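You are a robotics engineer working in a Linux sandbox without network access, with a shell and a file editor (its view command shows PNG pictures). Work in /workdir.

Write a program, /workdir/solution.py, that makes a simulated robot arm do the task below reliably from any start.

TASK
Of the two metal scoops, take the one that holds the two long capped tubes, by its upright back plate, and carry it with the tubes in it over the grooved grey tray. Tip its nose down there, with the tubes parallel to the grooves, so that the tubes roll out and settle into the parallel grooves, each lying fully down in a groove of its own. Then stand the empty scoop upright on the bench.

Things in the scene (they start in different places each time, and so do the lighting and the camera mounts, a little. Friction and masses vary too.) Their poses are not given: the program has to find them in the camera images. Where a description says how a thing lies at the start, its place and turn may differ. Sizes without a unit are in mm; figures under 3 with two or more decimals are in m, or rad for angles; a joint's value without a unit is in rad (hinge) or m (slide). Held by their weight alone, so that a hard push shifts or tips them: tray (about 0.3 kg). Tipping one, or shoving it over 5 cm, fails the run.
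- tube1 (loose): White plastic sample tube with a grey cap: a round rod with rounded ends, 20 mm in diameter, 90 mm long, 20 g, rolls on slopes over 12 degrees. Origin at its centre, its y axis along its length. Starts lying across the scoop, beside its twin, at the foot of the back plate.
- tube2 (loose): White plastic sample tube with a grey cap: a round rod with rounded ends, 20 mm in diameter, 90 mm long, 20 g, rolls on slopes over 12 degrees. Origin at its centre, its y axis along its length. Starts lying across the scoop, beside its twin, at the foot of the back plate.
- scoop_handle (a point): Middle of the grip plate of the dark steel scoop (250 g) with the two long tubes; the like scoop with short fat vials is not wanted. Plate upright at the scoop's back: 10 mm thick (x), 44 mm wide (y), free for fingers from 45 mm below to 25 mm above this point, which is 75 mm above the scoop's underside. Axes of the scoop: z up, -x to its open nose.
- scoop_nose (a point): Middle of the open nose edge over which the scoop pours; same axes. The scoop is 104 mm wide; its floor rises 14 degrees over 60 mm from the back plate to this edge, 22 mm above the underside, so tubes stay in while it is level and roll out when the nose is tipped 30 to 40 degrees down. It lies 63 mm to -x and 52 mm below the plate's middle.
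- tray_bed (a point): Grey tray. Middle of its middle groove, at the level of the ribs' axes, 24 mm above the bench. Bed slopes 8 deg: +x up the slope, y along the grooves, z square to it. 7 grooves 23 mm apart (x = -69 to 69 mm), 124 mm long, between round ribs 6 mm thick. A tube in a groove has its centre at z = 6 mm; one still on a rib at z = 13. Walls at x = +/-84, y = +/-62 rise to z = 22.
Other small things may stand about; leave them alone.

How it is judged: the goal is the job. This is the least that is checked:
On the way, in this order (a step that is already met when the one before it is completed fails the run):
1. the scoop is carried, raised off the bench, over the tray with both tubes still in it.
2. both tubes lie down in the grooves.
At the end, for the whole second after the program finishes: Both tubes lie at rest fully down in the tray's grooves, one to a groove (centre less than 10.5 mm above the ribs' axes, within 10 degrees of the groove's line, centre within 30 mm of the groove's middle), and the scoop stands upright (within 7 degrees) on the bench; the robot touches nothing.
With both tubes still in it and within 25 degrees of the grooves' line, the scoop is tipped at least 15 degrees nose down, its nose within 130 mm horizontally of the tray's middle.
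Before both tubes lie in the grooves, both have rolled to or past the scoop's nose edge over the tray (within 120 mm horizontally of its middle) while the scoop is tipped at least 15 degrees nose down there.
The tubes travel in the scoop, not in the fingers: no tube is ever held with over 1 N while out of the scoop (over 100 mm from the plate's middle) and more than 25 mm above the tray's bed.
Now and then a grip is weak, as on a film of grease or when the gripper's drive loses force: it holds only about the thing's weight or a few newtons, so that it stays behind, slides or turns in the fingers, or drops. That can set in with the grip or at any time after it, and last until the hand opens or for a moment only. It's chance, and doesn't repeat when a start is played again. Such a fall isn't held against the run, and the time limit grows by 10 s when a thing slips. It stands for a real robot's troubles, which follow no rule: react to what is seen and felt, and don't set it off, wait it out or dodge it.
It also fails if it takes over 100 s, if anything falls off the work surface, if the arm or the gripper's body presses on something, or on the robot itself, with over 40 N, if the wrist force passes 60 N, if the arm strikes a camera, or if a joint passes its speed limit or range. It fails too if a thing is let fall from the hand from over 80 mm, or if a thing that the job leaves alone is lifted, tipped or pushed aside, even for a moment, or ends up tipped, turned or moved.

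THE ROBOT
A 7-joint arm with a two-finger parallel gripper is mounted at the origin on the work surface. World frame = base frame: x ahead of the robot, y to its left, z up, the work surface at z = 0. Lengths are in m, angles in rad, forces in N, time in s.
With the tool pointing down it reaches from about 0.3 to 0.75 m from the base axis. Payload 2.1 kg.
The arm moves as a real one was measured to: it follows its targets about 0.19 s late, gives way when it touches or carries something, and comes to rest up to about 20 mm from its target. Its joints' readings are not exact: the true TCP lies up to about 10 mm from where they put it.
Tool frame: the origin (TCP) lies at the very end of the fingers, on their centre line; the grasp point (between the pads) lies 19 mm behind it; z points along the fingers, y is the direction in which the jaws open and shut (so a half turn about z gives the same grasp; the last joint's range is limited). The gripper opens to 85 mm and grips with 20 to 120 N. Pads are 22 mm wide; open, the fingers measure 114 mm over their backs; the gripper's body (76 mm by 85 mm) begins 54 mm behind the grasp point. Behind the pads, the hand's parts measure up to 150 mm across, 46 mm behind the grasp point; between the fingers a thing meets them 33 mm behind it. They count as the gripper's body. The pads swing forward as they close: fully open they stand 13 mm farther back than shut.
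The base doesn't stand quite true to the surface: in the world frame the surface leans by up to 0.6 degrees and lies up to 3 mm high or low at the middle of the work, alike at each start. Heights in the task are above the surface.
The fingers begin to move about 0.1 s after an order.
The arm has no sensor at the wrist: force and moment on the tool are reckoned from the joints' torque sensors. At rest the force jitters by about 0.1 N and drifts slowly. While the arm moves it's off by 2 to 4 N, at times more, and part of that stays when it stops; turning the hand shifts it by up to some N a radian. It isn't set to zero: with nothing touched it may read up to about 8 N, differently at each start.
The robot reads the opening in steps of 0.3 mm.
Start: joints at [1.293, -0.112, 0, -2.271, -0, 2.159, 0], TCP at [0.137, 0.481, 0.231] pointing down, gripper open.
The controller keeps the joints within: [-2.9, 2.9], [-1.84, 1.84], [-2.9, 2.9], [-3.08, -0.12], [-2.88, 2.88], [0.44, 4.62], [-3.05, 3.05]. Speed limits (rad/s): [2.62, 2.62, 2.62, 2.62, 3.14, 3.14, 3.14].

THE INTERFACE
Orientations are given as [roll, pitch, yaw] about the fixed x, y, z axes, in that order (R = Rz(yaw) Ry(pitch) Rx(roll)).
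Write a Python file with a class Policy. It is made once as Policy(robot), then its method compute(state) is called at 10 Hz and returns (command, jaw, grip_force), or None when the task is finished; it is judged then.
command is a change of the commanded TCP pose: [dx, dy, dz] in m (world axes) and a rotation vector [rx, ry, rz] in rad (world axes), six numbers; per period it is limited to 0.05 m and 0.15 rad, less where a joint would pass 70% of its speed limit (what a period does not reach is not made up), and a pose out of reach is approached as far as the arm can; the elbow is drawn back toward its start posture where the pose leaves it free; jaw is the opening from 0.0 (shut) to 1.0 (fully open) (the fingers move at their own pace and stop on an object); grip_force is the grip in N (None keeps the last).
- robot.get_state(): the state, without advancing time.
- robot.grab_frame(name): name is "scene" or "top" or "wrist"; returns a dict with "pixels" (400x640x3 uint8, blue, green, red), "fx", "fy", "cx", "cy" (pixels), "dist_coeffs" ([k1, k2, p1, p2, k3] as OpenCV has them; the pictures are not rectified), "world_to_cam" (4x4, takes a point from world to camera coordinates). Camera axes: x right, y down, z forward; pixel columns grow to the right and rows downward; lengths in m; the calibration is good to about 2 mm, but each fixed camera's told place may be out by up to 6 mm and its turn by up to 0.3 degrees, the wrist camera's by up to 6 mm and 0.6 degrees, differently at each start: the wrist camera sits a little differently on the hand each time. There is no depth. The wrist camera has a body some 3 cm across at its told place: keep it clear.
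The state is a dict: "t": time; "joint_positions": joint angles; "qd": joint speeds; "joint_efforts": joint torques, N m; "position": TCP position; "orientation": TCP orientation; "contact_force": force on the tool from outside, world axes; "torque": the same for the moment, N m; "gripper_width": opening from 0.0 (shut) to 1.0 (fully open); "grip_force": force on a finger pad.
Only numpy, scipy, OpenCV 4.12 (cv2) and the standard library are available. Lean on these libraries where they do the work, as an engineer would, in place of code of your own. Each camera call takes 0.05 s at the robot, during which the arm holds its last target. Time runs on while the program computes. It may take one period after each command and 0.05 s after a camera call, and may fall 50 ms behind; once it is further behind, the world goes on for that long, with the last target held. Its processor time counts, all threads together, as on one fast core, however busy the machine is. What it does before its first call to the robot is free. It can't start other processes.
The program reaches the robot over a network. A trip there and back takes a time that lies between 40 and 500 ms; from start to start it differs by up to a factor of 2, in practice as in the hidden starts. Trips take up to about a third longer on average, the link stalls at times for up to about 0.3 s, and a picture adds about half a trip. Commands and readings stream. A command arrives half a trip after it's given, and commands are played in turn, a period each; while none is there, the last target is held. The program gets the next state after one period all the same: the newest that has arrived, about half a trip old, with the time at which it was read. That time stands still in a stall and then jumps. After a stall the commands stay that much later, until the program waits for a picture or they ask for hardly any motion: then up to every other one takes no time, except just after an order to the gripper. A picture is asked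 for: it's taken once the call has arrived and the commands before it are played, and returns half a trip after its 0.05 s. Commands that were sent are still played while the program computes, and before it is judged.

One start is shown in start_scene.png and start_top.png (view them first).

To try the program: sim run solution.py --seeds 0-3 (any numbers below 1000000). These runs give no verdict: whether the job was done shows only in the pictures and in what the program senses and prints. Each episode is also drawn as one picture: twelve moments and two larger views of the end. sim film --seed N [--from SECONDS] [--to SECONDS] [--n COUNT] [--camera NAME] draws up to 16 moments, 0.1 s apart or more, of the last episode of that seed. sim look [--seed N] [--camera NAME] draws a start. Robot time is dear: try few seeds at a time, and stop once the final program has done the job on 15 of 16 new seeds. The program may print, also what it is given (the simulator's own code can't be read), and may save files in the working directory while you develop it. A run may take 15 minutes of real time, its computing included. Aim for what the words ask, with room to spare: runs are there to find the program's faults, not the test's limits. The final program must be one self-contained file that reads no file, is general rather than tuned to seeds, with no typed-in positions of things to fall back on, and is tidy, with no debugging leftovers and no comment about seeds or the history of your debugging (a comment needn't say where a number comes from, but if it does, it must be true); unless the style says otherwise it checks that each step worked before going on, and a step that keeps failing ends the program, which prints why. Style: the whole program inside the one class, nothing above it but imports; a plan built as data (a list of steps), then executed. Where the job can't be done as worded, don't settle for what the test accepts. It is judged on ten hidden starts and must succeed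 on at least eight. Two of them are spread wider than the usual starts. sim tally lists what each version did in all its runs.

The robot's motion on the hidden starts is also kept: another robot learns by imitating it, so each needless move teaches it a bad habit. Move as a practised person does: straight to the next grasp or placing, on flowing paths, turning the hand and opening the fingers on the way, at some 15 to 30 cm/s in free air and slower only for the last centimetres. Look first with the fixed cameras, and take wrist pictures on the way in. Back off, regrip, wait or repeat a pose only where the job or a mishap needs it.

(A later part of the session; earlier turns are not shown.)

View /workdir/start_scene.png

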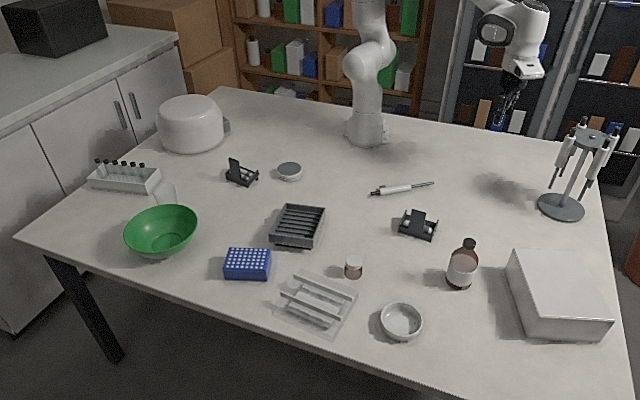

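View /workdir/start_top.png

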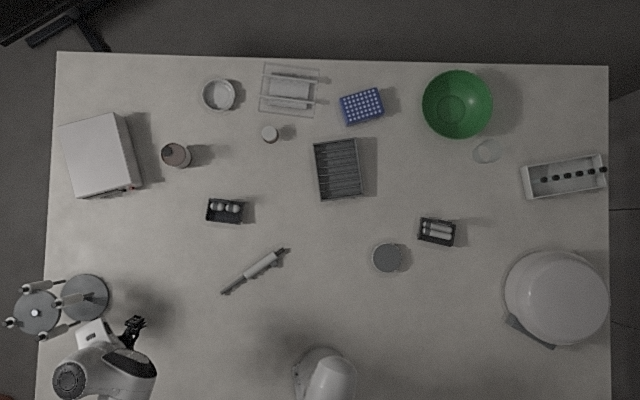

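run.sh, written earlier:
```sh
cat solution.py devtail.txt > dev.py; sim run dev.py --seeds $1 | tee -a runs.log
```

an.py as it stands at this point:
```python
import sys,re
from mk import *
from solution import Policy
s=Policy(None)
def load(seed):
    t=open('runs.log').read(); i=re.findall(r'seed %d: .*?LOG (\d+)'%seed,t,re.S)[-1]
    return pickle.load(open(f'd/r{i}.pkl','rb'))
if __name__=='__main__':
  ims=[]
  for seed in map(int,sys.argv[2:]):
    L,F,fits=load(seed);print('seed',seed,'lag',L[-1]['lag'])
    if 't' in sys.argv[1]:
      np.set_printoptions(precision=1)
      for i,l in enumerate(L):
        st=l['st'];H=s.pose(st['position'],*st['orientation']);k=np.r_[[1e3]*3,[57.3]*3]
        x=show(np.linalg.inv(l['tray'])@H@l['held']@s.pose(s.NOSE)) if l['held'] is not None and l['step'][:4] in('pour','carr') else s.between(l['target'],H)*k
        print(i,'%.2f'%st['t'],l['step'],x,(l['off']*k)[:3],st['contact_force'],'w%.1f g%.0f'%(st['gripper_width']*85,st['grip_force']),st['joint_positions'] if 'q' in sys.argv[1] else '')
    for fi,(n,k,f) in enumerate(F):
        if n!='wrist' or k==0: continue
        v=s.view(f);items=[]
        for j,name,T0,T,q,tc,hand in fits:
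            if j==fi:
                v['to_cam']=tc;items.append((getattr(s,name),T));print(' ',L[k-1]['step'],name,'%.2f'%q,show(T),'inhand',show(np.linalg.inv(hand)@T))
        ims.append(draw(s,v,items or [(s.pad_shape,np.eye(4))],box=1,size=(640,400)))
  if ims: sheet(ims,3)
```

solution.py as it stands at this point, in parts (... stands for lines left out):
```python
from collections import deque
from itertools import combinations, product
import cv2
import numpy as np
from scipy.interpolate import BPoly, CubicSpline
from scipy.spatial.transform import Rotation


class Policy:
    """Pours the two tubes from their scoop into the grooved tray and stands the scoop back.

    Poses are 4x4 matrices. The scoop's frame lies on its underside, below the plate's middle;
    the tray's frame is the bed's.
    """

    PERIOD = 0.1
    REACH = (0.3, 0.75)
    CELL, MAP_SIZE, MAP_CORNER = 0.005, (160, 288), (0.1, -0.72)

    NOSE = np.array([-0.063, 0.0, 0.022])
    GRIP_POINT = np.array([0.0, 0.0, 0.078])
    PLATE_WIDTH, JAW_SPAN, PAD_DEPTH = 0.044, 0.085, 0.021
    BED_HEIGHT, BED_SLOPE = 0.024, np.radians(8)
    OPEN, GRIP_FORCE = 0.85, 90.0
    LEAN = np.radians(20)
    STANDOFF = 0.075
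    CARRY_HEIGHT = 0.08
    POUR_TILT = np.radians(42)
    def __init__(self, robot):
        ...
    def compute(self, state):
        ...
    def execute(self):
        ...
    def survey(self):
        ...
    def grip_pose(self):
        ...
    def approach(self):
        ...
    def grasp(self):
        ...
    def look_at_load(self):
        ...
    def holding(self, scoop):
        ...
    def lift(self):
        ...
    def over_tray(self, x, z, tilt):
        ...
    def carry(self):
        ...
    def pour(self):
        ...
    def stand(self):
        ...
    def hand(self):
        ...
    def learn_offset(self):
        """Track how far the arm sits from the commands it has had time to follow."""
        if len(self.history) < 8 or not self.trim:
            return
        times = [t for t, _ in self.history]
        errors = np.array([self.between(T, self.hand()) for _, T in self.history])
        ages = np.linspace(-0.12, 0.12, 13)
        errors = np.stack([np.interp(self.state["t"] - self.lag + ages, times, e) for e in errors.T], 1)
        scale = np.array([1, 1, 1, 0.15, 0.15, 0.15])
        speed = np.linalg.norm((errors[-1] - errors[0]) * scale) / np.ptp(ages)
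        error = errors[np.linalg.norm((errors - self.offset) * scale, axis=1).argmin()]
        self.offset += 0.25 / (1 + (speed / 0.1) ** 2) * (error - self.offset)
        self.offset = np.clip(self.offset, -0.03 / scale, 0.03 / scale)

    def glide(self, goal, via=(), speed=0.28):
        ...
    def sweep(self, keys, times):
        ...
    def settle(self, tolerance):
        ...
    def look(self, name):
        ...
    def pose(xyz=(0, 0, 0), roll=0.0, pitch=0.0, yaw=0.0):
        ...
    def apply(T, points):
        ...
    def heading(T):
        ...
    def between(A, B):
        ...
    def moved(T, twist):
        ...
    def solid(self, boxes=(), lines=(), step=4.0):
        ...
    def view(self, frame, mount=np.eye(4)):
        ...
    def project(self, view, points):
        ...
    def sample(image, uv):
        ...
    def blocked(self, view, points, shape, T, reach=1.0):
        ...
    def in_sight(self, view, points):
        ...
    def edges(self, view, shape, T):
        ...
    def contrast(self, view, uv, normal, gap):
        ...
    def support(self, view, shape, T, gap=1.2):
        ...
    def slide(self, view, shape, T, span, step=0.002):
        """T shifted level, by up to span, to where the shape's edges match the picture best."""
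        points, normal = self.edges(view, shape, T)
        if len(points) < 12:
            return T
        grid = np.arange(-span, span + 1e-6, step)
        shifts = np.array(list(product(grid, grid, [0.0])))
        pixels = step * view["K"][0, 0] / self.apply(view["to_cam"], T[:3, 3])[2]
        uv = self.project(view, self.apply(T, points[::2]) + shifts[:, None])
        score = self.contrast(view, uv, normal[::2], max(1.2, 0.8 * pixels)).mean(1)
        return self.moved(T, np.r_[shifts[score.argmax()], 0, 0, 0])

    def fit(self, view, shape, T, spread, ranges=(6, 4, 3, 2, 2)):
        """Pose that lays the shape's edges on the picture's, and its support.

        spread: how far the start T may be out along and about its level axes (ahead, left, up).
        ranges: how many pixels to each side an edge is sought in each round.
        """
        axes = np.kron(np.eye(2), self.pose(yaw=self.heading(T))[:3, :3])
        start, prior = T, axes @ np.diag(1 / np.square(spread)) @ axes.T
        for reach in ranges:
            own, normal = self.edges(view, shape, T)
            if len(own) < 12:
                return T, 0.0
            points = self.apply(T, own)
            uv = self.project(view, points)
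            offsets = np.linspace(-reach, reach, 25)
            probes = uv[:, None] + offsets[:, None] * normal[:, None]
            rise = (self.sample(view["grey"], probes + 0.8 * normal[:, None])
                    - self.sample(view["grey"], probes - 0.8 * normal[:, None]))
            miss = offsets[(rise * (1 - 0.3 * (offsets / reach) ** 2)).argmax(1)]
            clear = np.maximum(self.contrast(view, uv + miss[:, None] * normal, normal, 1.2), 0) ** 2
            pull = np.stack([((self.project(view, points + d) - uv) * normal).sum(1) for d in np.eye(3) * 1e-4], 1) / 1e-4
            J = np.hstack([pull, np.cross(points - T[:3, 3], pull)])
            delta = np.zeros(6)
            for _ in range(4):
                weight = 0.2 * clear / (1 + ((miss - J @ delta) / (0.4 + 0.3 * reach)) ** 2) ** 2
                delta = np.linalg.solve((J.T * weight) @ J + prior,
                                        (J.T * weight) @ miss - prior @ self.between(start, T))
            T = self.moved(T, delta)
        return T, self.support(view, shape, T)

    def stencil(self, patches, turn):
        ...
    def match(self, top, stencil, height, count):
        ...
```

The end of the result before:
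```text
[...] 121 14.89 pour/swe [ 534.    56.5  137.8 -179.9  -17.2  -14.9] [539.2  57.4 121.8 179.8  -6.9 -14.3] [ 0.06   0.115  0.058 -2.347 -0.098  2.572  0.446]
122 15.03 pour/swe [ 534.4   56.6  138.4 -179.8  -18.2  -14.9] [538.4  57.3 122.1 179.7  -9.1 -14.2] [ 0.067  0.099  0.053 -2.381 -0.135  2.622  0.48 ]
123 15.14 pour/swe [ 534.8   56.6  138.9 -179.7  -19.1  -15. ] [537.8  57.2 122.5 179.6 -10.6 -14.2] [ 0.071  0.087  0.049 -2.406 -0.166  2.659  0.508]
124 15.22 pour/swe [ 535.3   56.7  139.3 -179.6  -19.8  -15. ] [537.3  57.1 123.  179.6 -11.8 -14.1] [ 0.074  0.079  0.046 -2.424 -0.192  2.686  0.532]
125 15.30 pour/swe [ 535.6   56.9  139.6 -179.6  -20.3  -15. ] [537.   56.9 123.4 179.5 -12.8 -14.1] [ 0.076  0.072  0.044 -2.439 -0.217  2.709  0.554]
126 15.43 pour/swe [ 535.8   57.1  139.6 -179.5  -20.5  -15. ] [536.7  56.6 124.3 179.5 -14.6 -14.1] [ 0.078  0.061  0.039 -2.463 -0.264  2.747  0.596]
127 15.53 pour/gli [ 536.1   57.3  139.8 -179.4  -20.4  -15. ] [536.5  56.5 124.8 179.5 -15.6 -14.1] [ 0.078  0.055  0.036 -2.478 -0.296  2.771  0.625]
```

```bash
cd /workdir; cat > head.txt <<'E'
from collections import Counter, deque
from itertools import combinations, product

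import cv2
import numpy as np
from scipy.interpolate import BPoly, CubicSpline
from scipy.spatial.transform import Rotation


class Policy:
    """Pours the two tubes from their scoop into the grooved tray and stands the scoop back.

    Poses are 4x4 matrices. The scoop's frame lies on its underside, below the plate's middle;
    the tray's frame is the bed's. A step is a generator of hand targets, one per period.
    """

    class Mishap(Exception):
        """A step's check failed. Arguments: the remedy's name and the reason."""

    PERIOD = 0.1
    REACH = (0.3, 0.75)
    CELL, MAP_SIZE, MAP_CORNER = 0.005, (160, 288), (0.1, -0.72)  # the bench map made from the top camera

    NOSE = np.array([-0.063, 0.0, 0.022])
    GRIP_POINT = np.array([0.0, 0.0, 0.078])
    TUBE_SEATS = np.array([[-0.015, 0.0, 0.0203], [-0.0344, 0.0, 0.0252]])
    BED_HEIGHT, BED_SLOPE, GROOVE_PITCH = 0.024, np.radians(8), 0.023
    JAW_SPAN, PAD_DEPTH = 0.085, 0.019

    OPEN, GRIP_FORCE = 0.55, 80.0
    STANDOFF, CARRY_HEIGHT = 0.075, 0.08
    MAX_TRIES = 4

    # The nose over the bed: x (m), z (m), tilt (deg). The tubes start to roll a little past the floor's
    # 14 degrees; the nose is drawn back as they leave, so that the second lands behind the first.
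    HOVER = (-0.025, 0.064, 3)
    STROKE = [(0.7, -0.040, 0.044, 8), (1.3, -0.044, 0.032, 13), (1.6, -0.033, 0.030, 17.5),
              (1.9, 0.003, 0.031, 23), (2.2, 0.032, 0.039, 27), (2.6, 0.040, 0.056, 24), (3.3, 0.035, 0.080, 8)]

    def __init__(self, robot):
        self.robot = robot
        cv2.setNumThreads(1)
        self.plan = [self.survey, self.approach, self.grasp, self.lift, self.carry, self.pour,
                     self.stand, self.withdraw, self.check_job]
        # A remedy: the steps to take first, and the step of the plan to go on from.
        self.remedies = {
            "unseen": ([self.clear_view], self.survey),
            "lost": ([self.let_go], self.approach),
            "weak": ([self.stand], self.approach),
            "astray": ([], self.approach),
            "tray": ([], self.carry),
        }

E
cat > shapes.txt <<'E'
        ramp = np.radians(14)
        self.scoop_shape = self.solid([
            ((-5, 5), (-22, 22), (0, 100)), ((-5, 5), (-52, 52), (0, 24)), ((-57, -49), (-52, 52), (0, 16)),
            ((-67, -7), (-52, 52), (2, 6), ramp),
            ((-67, -7), (-52, -48), (2, 26), ramp), ((-67, -7), (48, 52), (2, 26), ramp)], step=3)
        walls = ((-88.5, 88.5), (-66, 66), (-9, 22))
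        self.tray_shape = self.solid([walls, ((52, 62), (-52, 52), (-32, -9))])
        self.rim_shape = self.solid([walls], [
            line for s in (-1, 1) for line in (((84.5 * s, -62, 22), (84.5 * s, 62, 22), (-s, 0, 0)),
                                               ((-84, 62 * s, 22), (84, 62 * s, 22), (0, -s, 0)))])
        self.pad_shape = self.solid(lines=[
            line for s in (-1, 1) for line in (((11, 42.5 * s, -36), (11, 42.5 * s, -16), (0, s, 0)),
                                               ((-7, 42.5 * s, -13), (8, 42.5 * s, -13), (0, s, 0)),
                                               ((-9, 43 * s, -13), (-9, 48 * s, -13), (1, 0, 0)))], step=1)
        self.scoop_stencil = self.stencil(
            [((-76, 17), (-64, 64), 1), ((-64, 5), (-52, 52), 0), ((-44, -6), (-43, 43), 0.9)], 360)
        self.tray_stencil = self.stencil([((-103, 103), (-81, 81), 1), ((-87, 87), (-66, 66), 0)], 180)

E
cat > body.txt <<'E'
        self.state = self.start = self.target = self.sent = None
        self.history = deque(maxlen=20)
        self.offset, self.trim, self.lag = np.zeros(6), True, 0.6
        self.jaw = 1.0
        self.mount, self.hand_to_cam = np.eye(4), None
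        self.scoop = self.home = self.held = self.tray = None
        self.fell, self.loaded, self.pours, self.tubes = False, True, 0, []
        self.steps = self.execute()

    def compute(self, state):
        self.state = state
        if self.start is None:
            self.start = self.target = self.sent = self.hand()
        self.learn_offset()
        target = next(self.steps, None)
        if target is None:
            return None
        self.target = target
        command = self.between(self.sent, self.moved(target, -self.offset))
        command /= max(1.0, np.linalg.norm(command[:3]) / 0.045, np.linalg.norm(command[3:]) / 0.14)
        self.sent = self.moved(self.sent, command)
        self.history.append((self.state["t"], self.sent))
        return command, self.jaw, self.GRIP_FORCE

    def execute(self):
        todo, tries = deque(self.plan), Counter()
        while todo:
            step = todo.popleft()
            try:
                yield from step()
            except self.Mishap as mishap:
                remedy, reason = mishap.args
                tries[remedy] += 1
                print(f"{self.state['t']:.1f} s, {step.__name__}: {reason}")
                if remedy in self.remedies and tries[remedy] < self.MAX_TRIES:
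                    first, resume = self.remedies[remedy]
                    todo = deque(first + self.plan[self.plan.index(resume):])
                else:
                    print(f"Giving up: {reason}")
                    todo = deque([self.stand, self.let_go] if self.held is not None and step != self.stand else [])
                    self.remedies = {}

    # --------------------------------------------------------------------- steps

    def survey(self):
        """Find the scoop with the tubes and the tray with the fixed cameras."""
        top, scene = self.look("top"), self.look("scene")
        if self.hand_to_cam is None:
            self.calibrate_wrist()
        flat = [0.01, 0.01, 1e-4, 1e-4, 1e-4, 0.1]

        def rate(shape, T):
            T, above = self.fit(top, shape, T, flat, (3, 2, 2))
            return above + self.fit(scene, shape, self.slide(scene, shape, T, 0.024, 0.003)[0], flat, (2, 2))[1], T

        scoops = [(*rate(self.scoop_shape, T), likeness) for likeness, T in self.match(top, self.scoop_stencil, 0.025, 3)]
        scoops = [(likeness + self.load(top, T)[1], T) for outline, T, likeness in scoops if outline > 1.2]
        trays = [rate(self.tray_shape, T @ self.pose((0, 0, self.BED_HEIGHT), 0, -self.BED_SLOPE, turn))
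                 for _, T in self.match(top, self.tray_stencil, 0.04, 1) for turn in (0, np.pi)]
        likeness, scoop = max(scoops, key=lambda item: item[0], default=(0, None))
        outline, tray = max(trays, key=lambda item: item[0])
        if likeness < 0.5 or outline < 0.6:
            raise self.Mishap("unseen", "the fixed cameras don't show the " + ("tray" if outline < 0.6 else "scoop"))
        self.scoop, self.tray = scoop, tray
        yield from ()

    def approach(self):
        """Come in above the plate and measure the scoop with the wrist camera."""
        self.jaw, self.trim = self.OPEN, True
        goal = self.grip_pose() @ self.pose((0, 0, -self.STANDOFF))
        yield from self.glide(goal, [np.r_[goal[:2, 3], max(goal[2, 3], self.target[2, 3])]])
        self.find_scoop()
        if self.home is None:
            self.home = self.pose(self.scoop[:3, 3], yaw=self.heading(self.scoop))
            self.tray[2, 3] = self.home[2, 3] + self.BED_HEIGHT

    def grasp(self):
        goal = self.grip_pose()
        yield from self.glide(goal, [self.apply(goal, (0, 0, -0.045))], speed=0.15, creep=0.05)
        yield from self.wait(lambda: np.linalg.norm(self.between(self.hand(), goal)[:3]) < 0.007, 2.0)
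        if np.linalg.norm(self.between(self.hand(), goal)[:3]) > 0.012:
            raise self.Mishap("lost", "the hand didn't get to the plate")
        self.jaw, self.trim = 0.0, False
        yield from self.wait(lambda: self.width() < 0.013, 2.0)
        yield self.target
        if not 0.006 < self.width() < 0.014:
            raise self.Mishap("lost", "the plate isn't between the fingers")
        # The pads square the plate and centre it between them.
        seen = np.linalg.inv(self.hand()) @ self.scoop
        self.held = np.linalg.inv(goal) @ self.scoop
        self.held[[0, 2], 3] = seen[[0, 2], 3]

    def lift(self):
        scoop = self.target @ self.held
        height = max(self.home[2, 3] + self.CARRY_HEIGHT, scoop[2, 3] + 0.04)
        goal = self.holding(self.pose((*scoop[:2, 3], height), yaw=self.heading(scoop)))
        yield from self.guarded(self.glide(goal, speed=0.16))
        self.trim = True
        self.check_hold()

    def carry(self):
        """Bring the scoop over the tray and measure the tray past it."""
        if self.pours and not self.loaded:
            return
        goal = self.over_tray(*self.HOVER)
        yield from self.guarded(self.glide(goal, [np.r_[goal[:2, 3], max(goal[2, 3], self.target[2, 3])]], speed=0.22))
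        self.find_tray(self.check_hold())

    def pour(self):
        if not self.loaded:
            return
        extra = 6 * self.pours
        self.pours += 1
        keys = [self.over_tray(x, z, tilt + extra * (tilt > 20)) for _, x, z, tilt in self.STROKE]
        yield from self.guarded(self.sweep(keys, [key[0] for key in self.STROKE]))
        view = self.check_hold()
        if self.loaded:
            raise self.Mishap("tray", "a tube is still in the scoop")
        self.find_tray(view)
        self.tubes = self.find_tubes(view)

    def stand(self):
        """Stand the scoop where it came from and open the fingers."""
        goal = self.holding(self.home)
        above = np.r_[goal[:2, 3], self.target[2, 3]]
        self.trim = True
        yield from self.guarded(self.glide(self.moved(goal, [0, 0, -0.003, 0, 0, 0]), [above] * 3, speed=0.24, creep=0.04))
        self.trim = False
        yield from self.wait(lambda: self.hand()[2, 3] < goal[2, 3] + 0.005, 1.0)
        self.scoop, self.held, self.jaw = self.home, None, self.OPEN
        yield from self.wait(lambda: False, 0.3)

    def withdraw(self):
        yield from self.glide(self.grip_pose() @ self.pose((0, 0, -self.STANDOFF)), speed=0.18)
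        self.find_scoop()
        if not self.standing():
            raise self.Mishap("astray", "the scoop doesn't stand upright on the bench")

    def check_job(self):
        print("tubes", [np.round(t, 3) for t in self.tubes])
        yield from ()

    def let_go(self):
        """Open the hand and rise clear of the plate."""
        self.jaw, self.held = self.OPEN, None
        yield from self.wait(lambda: False, 0.3)
        yield from self.glide(self.moved(self.target, [0, 0, 0.04, 0, 0, 0]), speed=0.15)

    def clear_view(self):
        """Go back to the start, out of the fixed cameras' way."""
        yield from self.glide(self.start, [np.r_[self.target[:2, 3], self.start[2, 3] + 0.03]] * 2)

    # ---------------------------------------------------------------- hand poses

    def grip_pose(self):
        """Jaws on the plate's faces. The hand leans sideways so that tipping keeps the wrist in the arm's plane."""
        skew = self.heading(self.tray) - np.arctan2(self.tray[1, 3], self.tray[0, 3])
        lean = np.clip(0.4 * np.tan(skew), -0.2, 0.25) + np.clip(np.arcsin(self.scoop[2, 1]), -0.15, 0.15)
        return (self.scoop @ self.pose(self.GRIP_POINT, roll=-lean) @ self.pose(roll=np.pi, yaw=np.pi / 2)
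                @ self.pose((0, 0, self.PAD_DEPTH)))

    def holding(self, scoop):
        return scoop @ np.linalg.inv(self.held)

    def over_tray(self, x, z, tilt):
        """The hand's pose that has the nose at (x, 0, z) on the bed and tipped down by tilt degrees."""
        return self.holding(self.tray @ self.pose((x, 0, z), pitch=self.BED_SLOPE - np.radians(tilt)) @ self.pose(-self.NOSE))

    def standing(self):
        return self.scoop[2, 2] > np.cos(np.radians(5)) and abs(self.scoop[2, 3] - self.home[2, 3]) < 0.012

    # -------------------------------------------------------------------- motion

    def hand(self):
        return self.pose(self.state["position"], *self.state["orientation"])

    def width(self):
        return self.state["gripper_width"] * self.JAW_SPAN

    def learn_offset(self):
        """Track how far the arm sits from the commands it has had time to follow."""
        if len(self.history) < 8 or not self.trim:
            return
        hand, times = self.hand(), [t for t, _ in self.history]
        errors = np.array([self.between(T, hand) for _, T in self.history])
        ages = np.linspace(-0.14, 0.14, 15)
        errors = np.stack([np.interp(self.state["t"] - self.lag + ages, times, e) for e in errors.T], 1)
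        scale = np.array([1, 1, 1, 0.15, 0.15, 0.15])
        speed = np.linalg.norm((errors[-1] - errors[0]) * scale) / np.ptp(ages)
        error = errors[np.linalg.norm((errors - self.offset) * scale, axis=1).argmin()]
        # Friction holds a resting arm off its target, and a fast arm cuts corners: learn little from either.
        gain = np.interp(speed, [0.004, 0.02, 0.08, 0.25], [0.08, 0.2, 0.17, 0.05])
        self.offset = np.clip(self.offset + gain * (error - self.offset), -0.03 / scale, 0.03 / scale)

    def glide(self, goal, via=(), speed=0.28, creep=None):
        """Move along a Bezier curve, turning evenly and easing in and out; slow to creep for the last centimetres."""
        start, turn = self.target, self.between(self.target, goal)[3:]
        curve = BPoly(np.array([start[:3, 3], *via, goal[:3, 3]])[:, None], [0, 1])(np.linspace(0, 1, 60))
        arc = np.r_[0, np.cumsum(np.linalg.norm(np.diff(curve, axis=0), axis=1) + 1e-9)]
        left, pace = max(arc[-1], speed * np.linalg.norm(turn) / 0.7), []
        while left > 0:
            pace.append(min(left, self.PERIOD * min(speed, creep + 2.5 * left if creep else speed)))
            left -= pace[-1]
        pace = np.convolve(pace, np.hanning(np.clip(len(pace), 3, 6) + 1)[1:-1])
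        for share in np.cumsum(pace) / pace.sum():
            place = np.array([np.interp(share * arc[-1], arc, c) for c in curve.T])
            turned = min(1.0, 1.12 * share) if creep else share
            yield self.moved(start, np.r_[place - start[:3, 3], turned * turn])

    def sweep(self, keys, times):
        """Move smoothly through poses at given times."""
        start = self.target
        spline = CubicSpline([0, *times], [self.between(start, T) for T in (start, *keys)], bc_type="clamped")
        for t in np.arange(self.PERIOD, times[-1] + 1e-6, self.PERIOD):
            yield self.moved(start, spline(t))

    def wait(self, done, limit):
        for _ in range(round(limit / self.PERIOD)):
            if done():
                return
            yield self.target

    def guarded(self, motion):
        """Make a move with the scoop, watching that it stays in the fingers."""
        for target in motion:
            self.feel_hold()
            yield target

    def feel_hold(self):
        if self.width() < 0.005:
            scoop = self.hand() @ self.held
            self.scoop = self.pose((*scoop[:2, 3], self.home[2, 3]), yaw=self.heading(scoop))
            self.held, self.fell = None, True
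            raise self.Mishap("lost", "the scoop has slid out of the fingers")

    # ----------------------------------------------------------------- measuring

    def look(self, name):
        asked = self.state["t"]
        frame = self.robot.grab_frame(name)
        self.state = self.robot.get_state()
        if name == "scene":
            self.lag = np.clip((self.state["t"] - asked - 0.05) / 1.5, 0.05, 0.6) + 0.38
        if name != "wrist":
            return self.view(frame)
        if self.hand_to_cam is None:
            self.hand_to_cam = frame["world_to_cam"] @ self.hand()
        view = self.view(frame, self.mount)
        view["hand"] = np.linalg.inv(frame["world_to_cam"]) @ self.hand_to_cam
        gap = self.width() * 500
        fingers = self.solid([box for s in (-1, 1) for box in (
            ((-12, 12), sorted((gap * s, (gap + 16) * s)), (-45, 1)),
            ((-21, 21), sorted((gap * s, 70 * s)), (-120, -40)))], step=200)
        view["screens"] = [(fingers, view["hand"])]
        return view

    def calibrate_wrist(self):
        """Correct the wrist camera's told place by where it sees the open pads."""
        view = self.look("wrist")
        view["screens"] = []
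        seen, _ = self.slide(view, self.pad_shape, view["hand"], 0.008, 0.001)
        seen, support = self.fit(view, self.pad_shape, seen, [0.005] * 3 + [1e-4] * 3, (10, 6, 4, 3, 2))
        if support > 0.5:
            self.mount = self.pose(view["to_cam"][:3, :3] @ (seen - view["hand"])[:3, 3])

    def find_scoop(self):
        """Measure the free scoop; after a fall it may lean, or lie on the tray."""
        view, shape = self.look("wrist"), self.scoop_shape
        if self.fell:
            starts = [self.moved(self.scoop @ self.pose(roll=roll, pitch=pitch, yaw=yaw), [0, 0, z, 0, 0, 0])
                      for z, roll, pitch, yaw in product((0, 0.025, 0.05), (0, -0.35, 0.35), (0, -0.25), (0, -0.25, 0.25))]
            span, step, spread = 0.06, 0.004, [0.02, 0.02, 0.02, 0.2, 0.2, 0.2]
        else:
            starts, span, step, spread = [self.scoop], 0.033, 0.003, [0.01, 0.01, 0.008, 0.01, 0.01, 0.05]
        starts = sorted((self.slide(view, shape, T, span, step) for T in starts), key=lambda item: -item[1])[:8]
        scoop, support = max((self.fit(view, shape, T, spread, (10, 7, 5, 3, 2, 2)) for T, _ in starts),
                             key=lambda item: item[1])
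        if support < 0.45:
            raise self.Mishap("unseen", "the wrist camera doesn't show the scoop")
        self.scoop, self.fell = scoop, False

    def check_hold(self):
        """Measure how the scoop sits in the hand and whether it holds tubes. Returns the picture."""
        view = self.look("wrist")
        self.feel_hold()
        expected = view["hand"] @ self.held
        starts = [expected @ self.pose((0, 0, -drop)) for drop in (0, 0.008, 0.016, 0.024, 0.032)]
        scoop, _ = max((self.fit(view, self.scoop_shape, T, [0.002, 0.005, 0.005, 0.05, 0.02, 0.02], (6, 4, 3, 2))
                        for T in starts), key=lambda item: item[1])
        self.held = np.linalg.inv(view["hand"]) @ scoop
        self.loaded = self.load(view, scoop).max() > 0.12
        view["screens"].append((self.scoop_shape, scoop))
        return view

    def load(self, view, scoop):
        """For each seat in the scoop, how much brighter a tube's back would be than the creases beside it."""
        ridges = []
        for seat in self.TUBE_SEATS:
            grid = np.stack(np.meshgrid(np.linspace(-0.012, 0.012, 13), np.linspace(-0.034, 0.034, 15), [0.0]), -1)[:, :, 0]
            points = self.apply(scoop, seat + grid)
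            shade = self.sample(view["log"], self.project(view, points))
            seen = self.in_sight(view, points.reshape(-1, 3)).reshape(shade.shape).all(1)
            ridge = shade[:, 4:9].mean(1) - np.maximum(shade[:, :3].min(1), shade[:, -3:].min(1))
            ridges.append(np.median(ridge[seen]) if seen.any() else 0.0)
        return np.array(ridges)

    def find_tray(self, view):
        tray, _ = self.slide(view, self.rim_shape, self.tray, 0.03, 0.0015)
        tray, support = self.fit(view, self.rim_shape, tray, [0.01, 0.01, 0.003, 0.003, 0.003, 0.05], (4, 3, 2, 2))
        if support < 0.2:
            raise self.Mishap("tray", "the wrist camera doesn't show the tray")
        self.tray = tray

    def find_tubes(self, view):
        return []

E
python3 - <<'E'
s=open('vis.txt').read()
s=s.replace('''"""T shifted level, by up to span, to where the shape's edges match the picture best."""''','''"""T shifted level, by up to span, to where the shape's edges match the picture best, and that match."""''')
s=s.replace('''            return T
        grid''','''            return T, 0.0
        grid''').replace("return self.moved(T, np.r_[shifts[score.argmax()], 0, 0, 0])","return self.moved(T, np.r_[shifts[score.argmax()], 0, 0, 0]), score.max()")
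open('vis.txt','w').write(s)
s=open('devtail.txt').read()
s=s.replace("    def look(","""    def load(s,view,T):
        r=Base.load(s,view,T); print('load',np.round(r,2),np.round(T[:3,3],3)); return r
    def look(""").replace("v['fi']=len(s.F)-1;","v['fi']=len(s.F)-1; s.F[-1][2]['view']={k:v.get(k) for k in('to_cam','hand','screens')};")
open('devtail.txt','w').write(s)
s=open('an.py').read()
s=s.replace("""        for j,name,T0,T,q,tc,hand in fits:
""","""        v.update(f['view']);v['screens']=v['screens'][:1];best={}
        for x in fits:
            if x[0]==fi and (x[1] not in best or x[4]>best[x[1]][4]): best[x[1]]=x
        for j,name,T0,T,q,tc,hand in best.values():
""").replace("sheet(ims,3)","sheet(ims,5 if len(ims)>6 else 3)").replace("size=(640,400)","size=(640,400) if len(sys.argv)<4 else (400,250)")
open('an.py','w').write(s)
E
cat head.txt shapes.txt body.txt vis.txt > solution.py; sh run.sh 0; python3 an.py tq 0 | awk 'NR>38 && (NR%2==0 || /shape/)' | cut -c1-170
```

View /workdir/a.png

```text
seed 0: ran (22.37 s, 0.53 s of it while the program computed)
  peaks (forces smoothed over 0.04 s; joint_speed as a share of its limit): {'wrist_N': 3.79, 'joint_speed': 0.65}
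  printed:
    load [0.25 0.34] [ 0.566 -0.305 -0.   ]
    load [ 0.02 -0.85] [ 0.582  0.337 -0.   ]
    load [0.2  0.36] [ 0.566 -0.316  0.062]
    load [ 0.34 -0.11] [0.481 0.059 0.061]
    load [-0.15  0.07] [0.543 0.056 0.096]
    tubes []
    LOG 74025
seed 0 drawn, picture: /workdir/pics/film_15_0.png
1 run
38 6.04 grasp/glide [-2.9  2.8 -8.7 -0.9  0.5 -0.3] [-0.1  0.   0.5] [-2.4  1.4 -1.5] w46.9 g0 [-0.1  0.6 -0.6 -1.6  0.5  2.  -2.6]
40 6.19 grasp/glide [ 2.5  2.9  8.7 -1.   0.1 -0.4] [-0.2  0.4 -0.6] [-2.1  1.7 -1.9] w46.9 g0 [-0.1  0.6 -0.6 -1.6  0.5  2.  -2.6]
42 6.43 grasp/glide [ 6.4  1.3 36.7 -1.1 -0.1 -0.7] [-0.   0.6 -1.3] [-2.1  1.9 -2. ] w46.9 g0 [-0.1  0.6 -0.6 -1.6  0.5  2.  -2.6]
44 6.61 grasp/glide [ 7.1 -1.2 55.  -0.9  0.2 -0.4] [ 0.   0.8 -2.1] [-1.9  1.8 -1.3] w46.9 g0 [-0.1  0.6 -0.5 -1.6  0.5  2.  -2.6]
46 6.79 grasp/glide [ 4.3 -1.7 56.7 -0.1  0.7  0. ] [-0.4  1.8 -2.8] [-2.7  2.3 -0.8] w46.9 g0 [-0.1  0.6 -0.5 -1.6  0.4  2.  -2.6]
48 7.03 grasp/glide [ 1.7 -2.5 38.4  0.3  0.8  0.2] [-0.7  2.3 -2.8] [-3.   1.3 -1.1] w46.9 g0 [-0.2  0.6 -0.4 -1.6  0.4  2.  -2.6]
50 7.23 grasp/wait [-0.6  0.3 13.3  0.5  1.   0.5] [-0.9  2.7 -2.8] [-2.3  2.6 -1.2] w46.9 g0 [-0.2  0.7 -0.4 -1.6  0.4  2.  -2.6]
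52 7.43 grasp/wait [-0.8  1.7  1.4  0.5  0.9  0.9] [-0.9  2.8 -2.7] [-2.1  1.1 -1.4] w46.9 g0 [-0.3  0.7 -0.3 -1.6  0.4  2.1 -2.6]
54 7.62 grasp/wait [-0.2 -0.2 -1.5  0.4  0.6  1.3] [-0.9  2.8 -2.7] [-1.6  1.7 -1.3] w46.9 g0 [-0.3  0.7 -0.3 -1.6  0.4  2.1 -2.6]
56 7.83 grasp/wait [ 0.2 -1.7 -4.   0.3  0.4  1.5] [-0.9  2.8 -2.7] [-1.4  2.1 -1.2] w40.8 g0 [-0.3  0.7 -0.3 -1.6  0.4  2.1 -2.6]
58 8.03 grasp [ 0.7 -2.1 -5.7  0.3  0.4  1.4] [-0.9  2.8 -2.7] [-1.3  2.  -1.2] w12.4 g0 [-0.3  0.7 -0.3 -1.6  0.3  2.1 -2.6]
60 8.23 lift/guarded [  1.1  -2.  -15.8   0.3   0.3   1.4] [-0.9  2.8 -2.7] [-1.4  1.9 -1.9] w8.9 g80 [-0.4  0.7 -0.2 -1.6  0.3  2.1 -2.6]
62 8.43 lift/guarded [  1.2  -1.9 -45.7   0.2   0.4   1.4] [-0.9  2.8 -2.7] [-1.7  2.  -1.2] w8.9 g80 [-0.4  0.7 -0.2 -1.6  0.3  2.1 -2.6]
64 8.64 lift/guarded [  1.3  -1.9 -72.9   0.1   0.4   1.4] [-0.9  2.8 -2.7] [-1.6  2.  -2. ] w8.9 g80 [-0.4  0.7 -0.2 -1.6  0.3  2.1 -2.6]
66 8.82 lift/guarded [  1.5  -2.1 -79.3   0.    0.4   1.4] [-0.9  2.8 -2.7] [-1.7  2.3 -4.7] w8.9 g80 [-0.4  0.7 -0.2 -1.6  0.3  2.1 -2.6]
68 9.68 carry/guarded [ 176.1 -370.1   46.4    2.4    6.4   33.4] [-0.6  2.6 -3.2] [-2.5  0.8 -3.6] w8.9 g80 [-0.5  0.5 -0.1 -1.6  0.2  2.  -2.5]
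70 9.84 carry/guarded [ 176.1 -369.9   46.4    2.4    6.4   33.4] [-0.1  2.2 -4.2] [-2.5  0.7 -3.6] w8.9 g80 [-0.5  0.5 -0.1 -1.6  0.2  2.  -2.5]
72 10.08 carry/guarded [ 176.  -369.7   46.4    2.4    6.4   33.4] [ 0.5  1.7 -5.2] [-2.6  0.6 -3.5] w8.9 g80 [-0.5  0.5 -0.1 -1.6  0.2  2.  -2.5]
74 10.28 carry/guarded [ 175.  -365.2   45.8    2.6    6.6   32.8] [ 1.6  1.6 -7. ] [-2.  -1.4 -3.1] w8.9 g80 [-0.5  0.5 -0.1 -1.6  0.2  2.  -2.5]
76 10.49 carry/guarded [ 160.8 -339.1   46.     3.4    7.4   30.2] [ 2.3  2.2 -8.5] [-1.9  0.6 -3.6] w8.9 g80 [-0.5  0.5 -0.1 -1.7  0.2  2.  -2.4]
78 10.69 carry/guarded [ 140.7 -299.3   50.6    2.9    7.9   27. ] [ 3.1  2.6 -9.4] [-1.   0.8 -3.1] w8.9 g80 [-0.4  0.4 -0.  -1.8  0.2  2.1 -2.3]
80 10.89 carry/guarded [ 116.6 -253.9   57.1    2.4    8.1   23.5] [ 3.9  2.7 -9.8] [-1.6  1.5 -2.3] w8.9 g80 [-0.4  0.3 -0.  -2.   0.2  2.2 -2.2]
82 11.09 carry/guarded [  91.8 -211.3   61.9    1.9    7.9   19.9] [  4.5   3.  -10. ] [-1.5  0.6 -3.9] w8.9 g80 [-0.4  0.2  0.  -2.1  0.3  2.2 -2.1]
84 11.25 carry/guarded [  72.3 -178.    64.6    1.5    7.6   17. ] [  4.8   3.3 -10.1] [-1.8  0.6 -3.9] w8.9 g80 [-0.3  0.2  0.  -2.2  0.3  2.3 -2. ]
86 11.46 carry/guarded [  46.8 -133.2   67.2    1.     7.2   13. ] [  5.    3.7 -10.3] [-0.   0.9 -4. ] w8.9 g80 [-0.3  0.1  0.1 -2.3  0.3  2.4 -1.9]
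88 11.68 carry/guarded [ 19.6 -85.   69.2   0.5   6.8   8.8] [  5.    3.8 -10.4] [ 0.5  1.  -2.9] w8.9 g80 [-0.2  0.   0.1 -2.4  0.3  2.5 -1.8]
90 12.53 pour/guarded [-31.7 -11.5  57.4  -0.9   5.7  -0. ] [  4.6   3.5 -10.5] [ 1.2  2.  -3.3] w8.9 g80 [-0.1 -0.   0.2 -2.6  0.4  2.6 -1.5]
92 12.73 pour/guarded [-31.6 -11.5  57.4  -0.9   5.7  -0.1] [  3.8   3.  -10.4] [ 1.2  2.1 -3.3] w8.9 g80 [-0.1 -0.   0.2 -2.6  0.4  2.6 -1.5]
94 12.93 pour/guarded [-31.3 -11.5  57.3  -0.9   5.6  -0.1] [  3.1   2.6 -10.4] [ 1.2  2.  -3.2] w8.9 g80 [-0.1 -0.   0.2 -2.6  0.4  2.6 -1.5]
96 13.10 pour/guarded [-30.6 -11.1  55.9  -0.8   5.1  -0.4] [  2.6   2.  -10.4] [ 1.7  1.8 -3. ] w8.9 g80 [-0.1 -0.   0.2 -2.6  0.4  2.6 -1.5]
98 13.33 pour/guarded [-33.7  -6.4  51.4  -0.7   3.4  -0.6] [  2.1   1.5 -10.8] [ 0.5  0.7 -3. ] w8.9 g80 [-0.1 -0.   0.2 -2.6  0.4  2.7 -1.5]
100 13.53 pour/guarded [-38.8  -2.3  47.2  -0.7   1.8  -0.8] [  1.8   1.5 -11.1] [ 0.   2.  -2.9] w8.9 g80 [-0.  -0.1  0.2 -2.6  0.4  2.7 -1.5]
102 13.68 pour/guarded [-42.2  -0.1  44.   -0.7   0.7  -1.1] [  1.5   1.7 -11.2] [ 0.5  0.9 -3.2] w8.9 g80 [-0.  -0.1  0.2 -2.7  0.4  2.8 -1.5]
104 13.93 pour/guarded [-46.4   1.8  38.7  -0.5  -1.2  -1.4] [  1.    1.9 -11.2] [ 0.7  1.6 -2.8] w8.9 g80 [ 0.  -0.1  0.1 -2.7  0.5  2.9 -1.5]
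106 14.12 pour/guarded [-46.5   1.3  34.9  -0.4  -2.9  -1.4] [  0.7   1.9 -11.3] [ 0.6  2.3 -2.8] w8.9 g80 [ 0.1 -0.1  0.1 -2.7  0.5  2.9 -1.6]
108 14.30 pour/guarded [-44.8   0.8  32.3  -0.2  -4.9  -1.3] [  0.7   1.7 -11.2] [ 0.2  2.2 -2.8] w8.9 g80 [ 0.1 -0.1  0.1 -2.7  0.6  3.  -1.6]
110 14.52 pour/guarded [-37.4   0.5  31.4   0.   -8.3  -1. ] [  0.8   1.6 -11. ] [-0.3  1.8 -3.4] w8.9 g80 [ 0.2 -0.1  0.1 -2.8  0.6  3.  -1.7]
112 14.72 pour/guarded [-23.5  -1.7  34.7   0.4 -12.   -0.8] [ 0.4  1.3 -9.9] [-0.5  1.9 -4.6] w8.9 g80 [ 0.2 -0.1  0.  -2.8  0.8  3.1 -1.8]
114 14.93 pour/guarded [ -3.5  -3.8  40.4   0.9 -15.6  -0.9] [-0.8  0.5 -7.9] [ 0.5  1.5 -3.8] w8.9 g86 [ 0.3 -0.1 -0.  -2.7  1.   3.2 -2. ]
116 15.12 pour/guarded [ 16.1  -2.9  45.3   1.1 -18.2  -0.4] [-2.5  0.2 -6. ] [-1.2  1.6 -2.9] w8.9 g86 [ 0.4 -0.  -0.1 -2.7  1.2  3.2 -2.2]
118 15.30 pour/guarded [ 30.5  -2.1  49.5   0.4 -19.4   1.1] [-3.5  0.6 -4.8] [-0.7  0.5 -3.5] w8.9 g86 [ 0.4 -0.  -0.1 -2.7  1.1  3.2 -2.1]
120 15.53 pour/guarded [ 43.6   0.6  54.1  -0.5 -18.1   1.8] [-1.7  1.2 -5.1] [-0.5  1.  -3.4] w8.9 g86 [ 0.3 -0.  -0.1 -2.7  0.6  3.1 -1.8]
122 16.32 stand/guarded [-3.6  3.4  2.1  0.2 -1.9  0.2] [-1.9  1.2 -7.5] [ 0.1  2.2 -2.8] w8.9 g86 [ 0.1 -0.  -0.  -2.5  0.4  2.7 -1.5]
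124 16.64 stand/guarded [-6.  27.3 -0.7  0.2 -2.  -1.6] [-2.4  1.4 -7.3] [ 0.6  2.6 -2.9] w8.9 g86 [ 0.1 -0.  -0.  -2.5  0.4  2.7 -1.5]
126 16.84 stand/guarded [-9.3 73.2 -0.6  0.2 -2.9 -5. ] [-2.9  1.7 -7.3] [ 0.7  2.4 -2.9] w8.9 g86 [ 0.1 -0.  -0.  -2.5  0.4  2.7 -1.5]
128 17.05 stand/guarded [-12.5 119.5   0.    0.3  -3.8  -8.7] [-3.6  2.1 -7.3] [ 0.7  3.4 -2.6] w8.9 g86 [ 0.1 -0.  -0.  -2.5  0.4  2.7 -1.5]
130 17.26 stand/guarded [-15.1 146.    1.4   0.2  -3.8 -11.6] [-4.4  2.2 -7. ] [ 0.3  2.7 -3.5] w8.9 g86 [ 0.1 -0.  -0.1 -2.4  0.4  2.6 -1.6]
132 17.45 stand/guarded [-16.  154.9   2.3  -0.1  -3.9 -13. ] [-4.8  2.1 -6.8] [-0.5  0.7 -3.6] w8.9 g86 [ 0.   0.  -0.1 -2.4  0.4  2.6 -1.7]
134 17.65 stand/guarded [-16.6 155.2   3.3  -0.3  -3.7 -13.4] [-5.2  2.  -6.5] [-0.9  1.3 -5. ] w8.9 g86 [-0.   0.  -0.2 -2.3  0.4  2.5 -1.8]
136 17.82 stand/guarded [-16.6 163.3   5.1  -0.3  -3.8 -14. ] [-5.6  1.9 -6.2] [-1.1  3.4 -2.8] w8.9 g86 [-0.1  0.1 -0.2 -2.3  0.4  2.4 -2. ]
138 18.05 stand/guarded [-14.5 156.4  12.9  -0.   -3.8 -13.3] [-5.8  1.9 -5.9] [ 0.6  2.8 -1.7] w8.9 g86 [-0.2  0.2 -0.2 -2.1  0.4  2.3 -2.1]
140 18.25 stand/guarded [-11.3 123.4  50.8  -0.   -3.7 -12.7] [-6.   1.9 -5.7] [-1.9  1.8 -3.5] w8.9 g86 [-0.2  0.2 -0.2 -2.   0.4  2.2 -2.2]
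142 18.38 stand/guarded [ -8.9  94.2  79.2  -0.1  -3.1 -10.6] [-6.1  1.8 -5.5] [-1.4  1.4 -2.5] w8.9 g86 [-0.3  0.3 -0.2 -1.9  0.3  2.1 -2.3]
144 18.64 stand/guarded [-4.7 30.8 89.6 -0.3 -1.7 -5.8] [-6.4  1.7 -5.3] [-2.1  1.7 -1.5] w8.9 g86 [-0.4  0.4 -0.2 -1.7  0.3  2.  -2.4]
146 18.82 stand/guarded [-2.6  3.2 71.5 -0.4 -0.9 -3. ] [-6.7  1.8 -5.5] [-2.6  0.6 -1.8] w8.9 g86 [-0.4  0.5 -0.2 -1.6  0.3  2.  -2.5]
148 19.04 stand/wait [-3.   5.  31.   0.5  1.  -1.2] [-7.1  2.5 -5.9] [-1.   0.1 -2.9] w8.9 g86 [-0.4  0.6 -0.2 -1.6  0.3  2.  -2.5]
150 19.25 stand/wait [-1.5  7.7  6.7  0.6  1.4 -0.6] [-7.1  2.5 -5.9] [-1.7  2.3 -2.8] w8.9 g86 [-0.5  0.7 -0.1 -1.6  0.3  2.1 -2.5]
152 19.44 stand/wait [-1.1  6.7 -0.1  0.6  1.4 -0.4] [-7.1  2.5 -5.9] [-2.5  1.6 -3.3] w8.9 g86 [-0.5  0.7 -0.1 -1.6  0.3  2.1 -2.5]
154 19.63 withdraw/glide [ -0.5   6.4 -11.2   1.1   1.3  -0.3] [-7.1  2.5 -5.9] [-2.1  2.3 -2.7] w8.9 g86 [-0.5  0.7 -0.1 -1.6  0.3  2.1 -2.5]
156 19.82 withdraw/glide [ -0.1   8.9 -43.6   2.4   1.2  -0.5] [-7.1  2.5 -5.9] [-2.5  2.1 -0.6] w19.8 g0 [-0.5  0.7 -0.1 -1.6  0.3  2.1 -2.5]
158 20.04 withdraw/glide [  1.1  10.6 -67.8   3.3   1.   -0.6] [-7.1  2.5 -5.9] [-2.6  2.4 -0.6] w46.6 g0 [-0.5  0.7 -0.1 -1.6  0.2  2.1 -2.5]
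160 20.25 withdraw/glide [  2.7   8.7 -69.4   3.1   0.8  -0.2] [-7.1  2.5 -5.9] [-2.7  2.3 -2. ] w46.9 g0 [-0.5  0.7 -0.1 -1.6  0.2  2.1 -2.5]
  approach/glide scoop_shape 0.82 [ 562.  -314.7    0.3   -0.3    0.1   14.1] inhand [-23.1   4.8 129.7 170.    0.7  88.4]
  lift/guarded scoop_shape 0.80 [ 566.3 -315.8   61.6   -2.1   -0.2   15.6] inhand [-12.2  -0.7  53.2 166.8  -0.6  89.9]
  carry/guarded scoop_shape 0.51 [481.1  59.2  61.   -0.8  -2.1 -15.1] inhand [-11.5  -1.2  60.9 166.8  -0.8  89.5]
  carry/guarded rim_shape 0.39 [458.6  79.4  25.2  -0.   -8.  -16. ] inhand [ -5.9 -30.1  97.4 167.5   5.1  89.1]
  pour/guarded scoop_shape 0.66 [542.5  56.1  96.2   0.2 -11.7 -15.2] inhand [-11.8  -1.2  60.4 166.7  -0.7  89.2]
  pour/guarded rim_shape 0.49 [455.5  68.6  27.4   0.   -8.  -16. ] inhand [ -35.3 -100.9  104.8  166.3   -4.2   90.9]
  withdraw/glide scoop_shape 0.52 [ 561.6 -313.    -5.4   -0.     0.6   12.2] inhand [ -7.  -12.6 133.6 169.5  -0.8  93.8]
```

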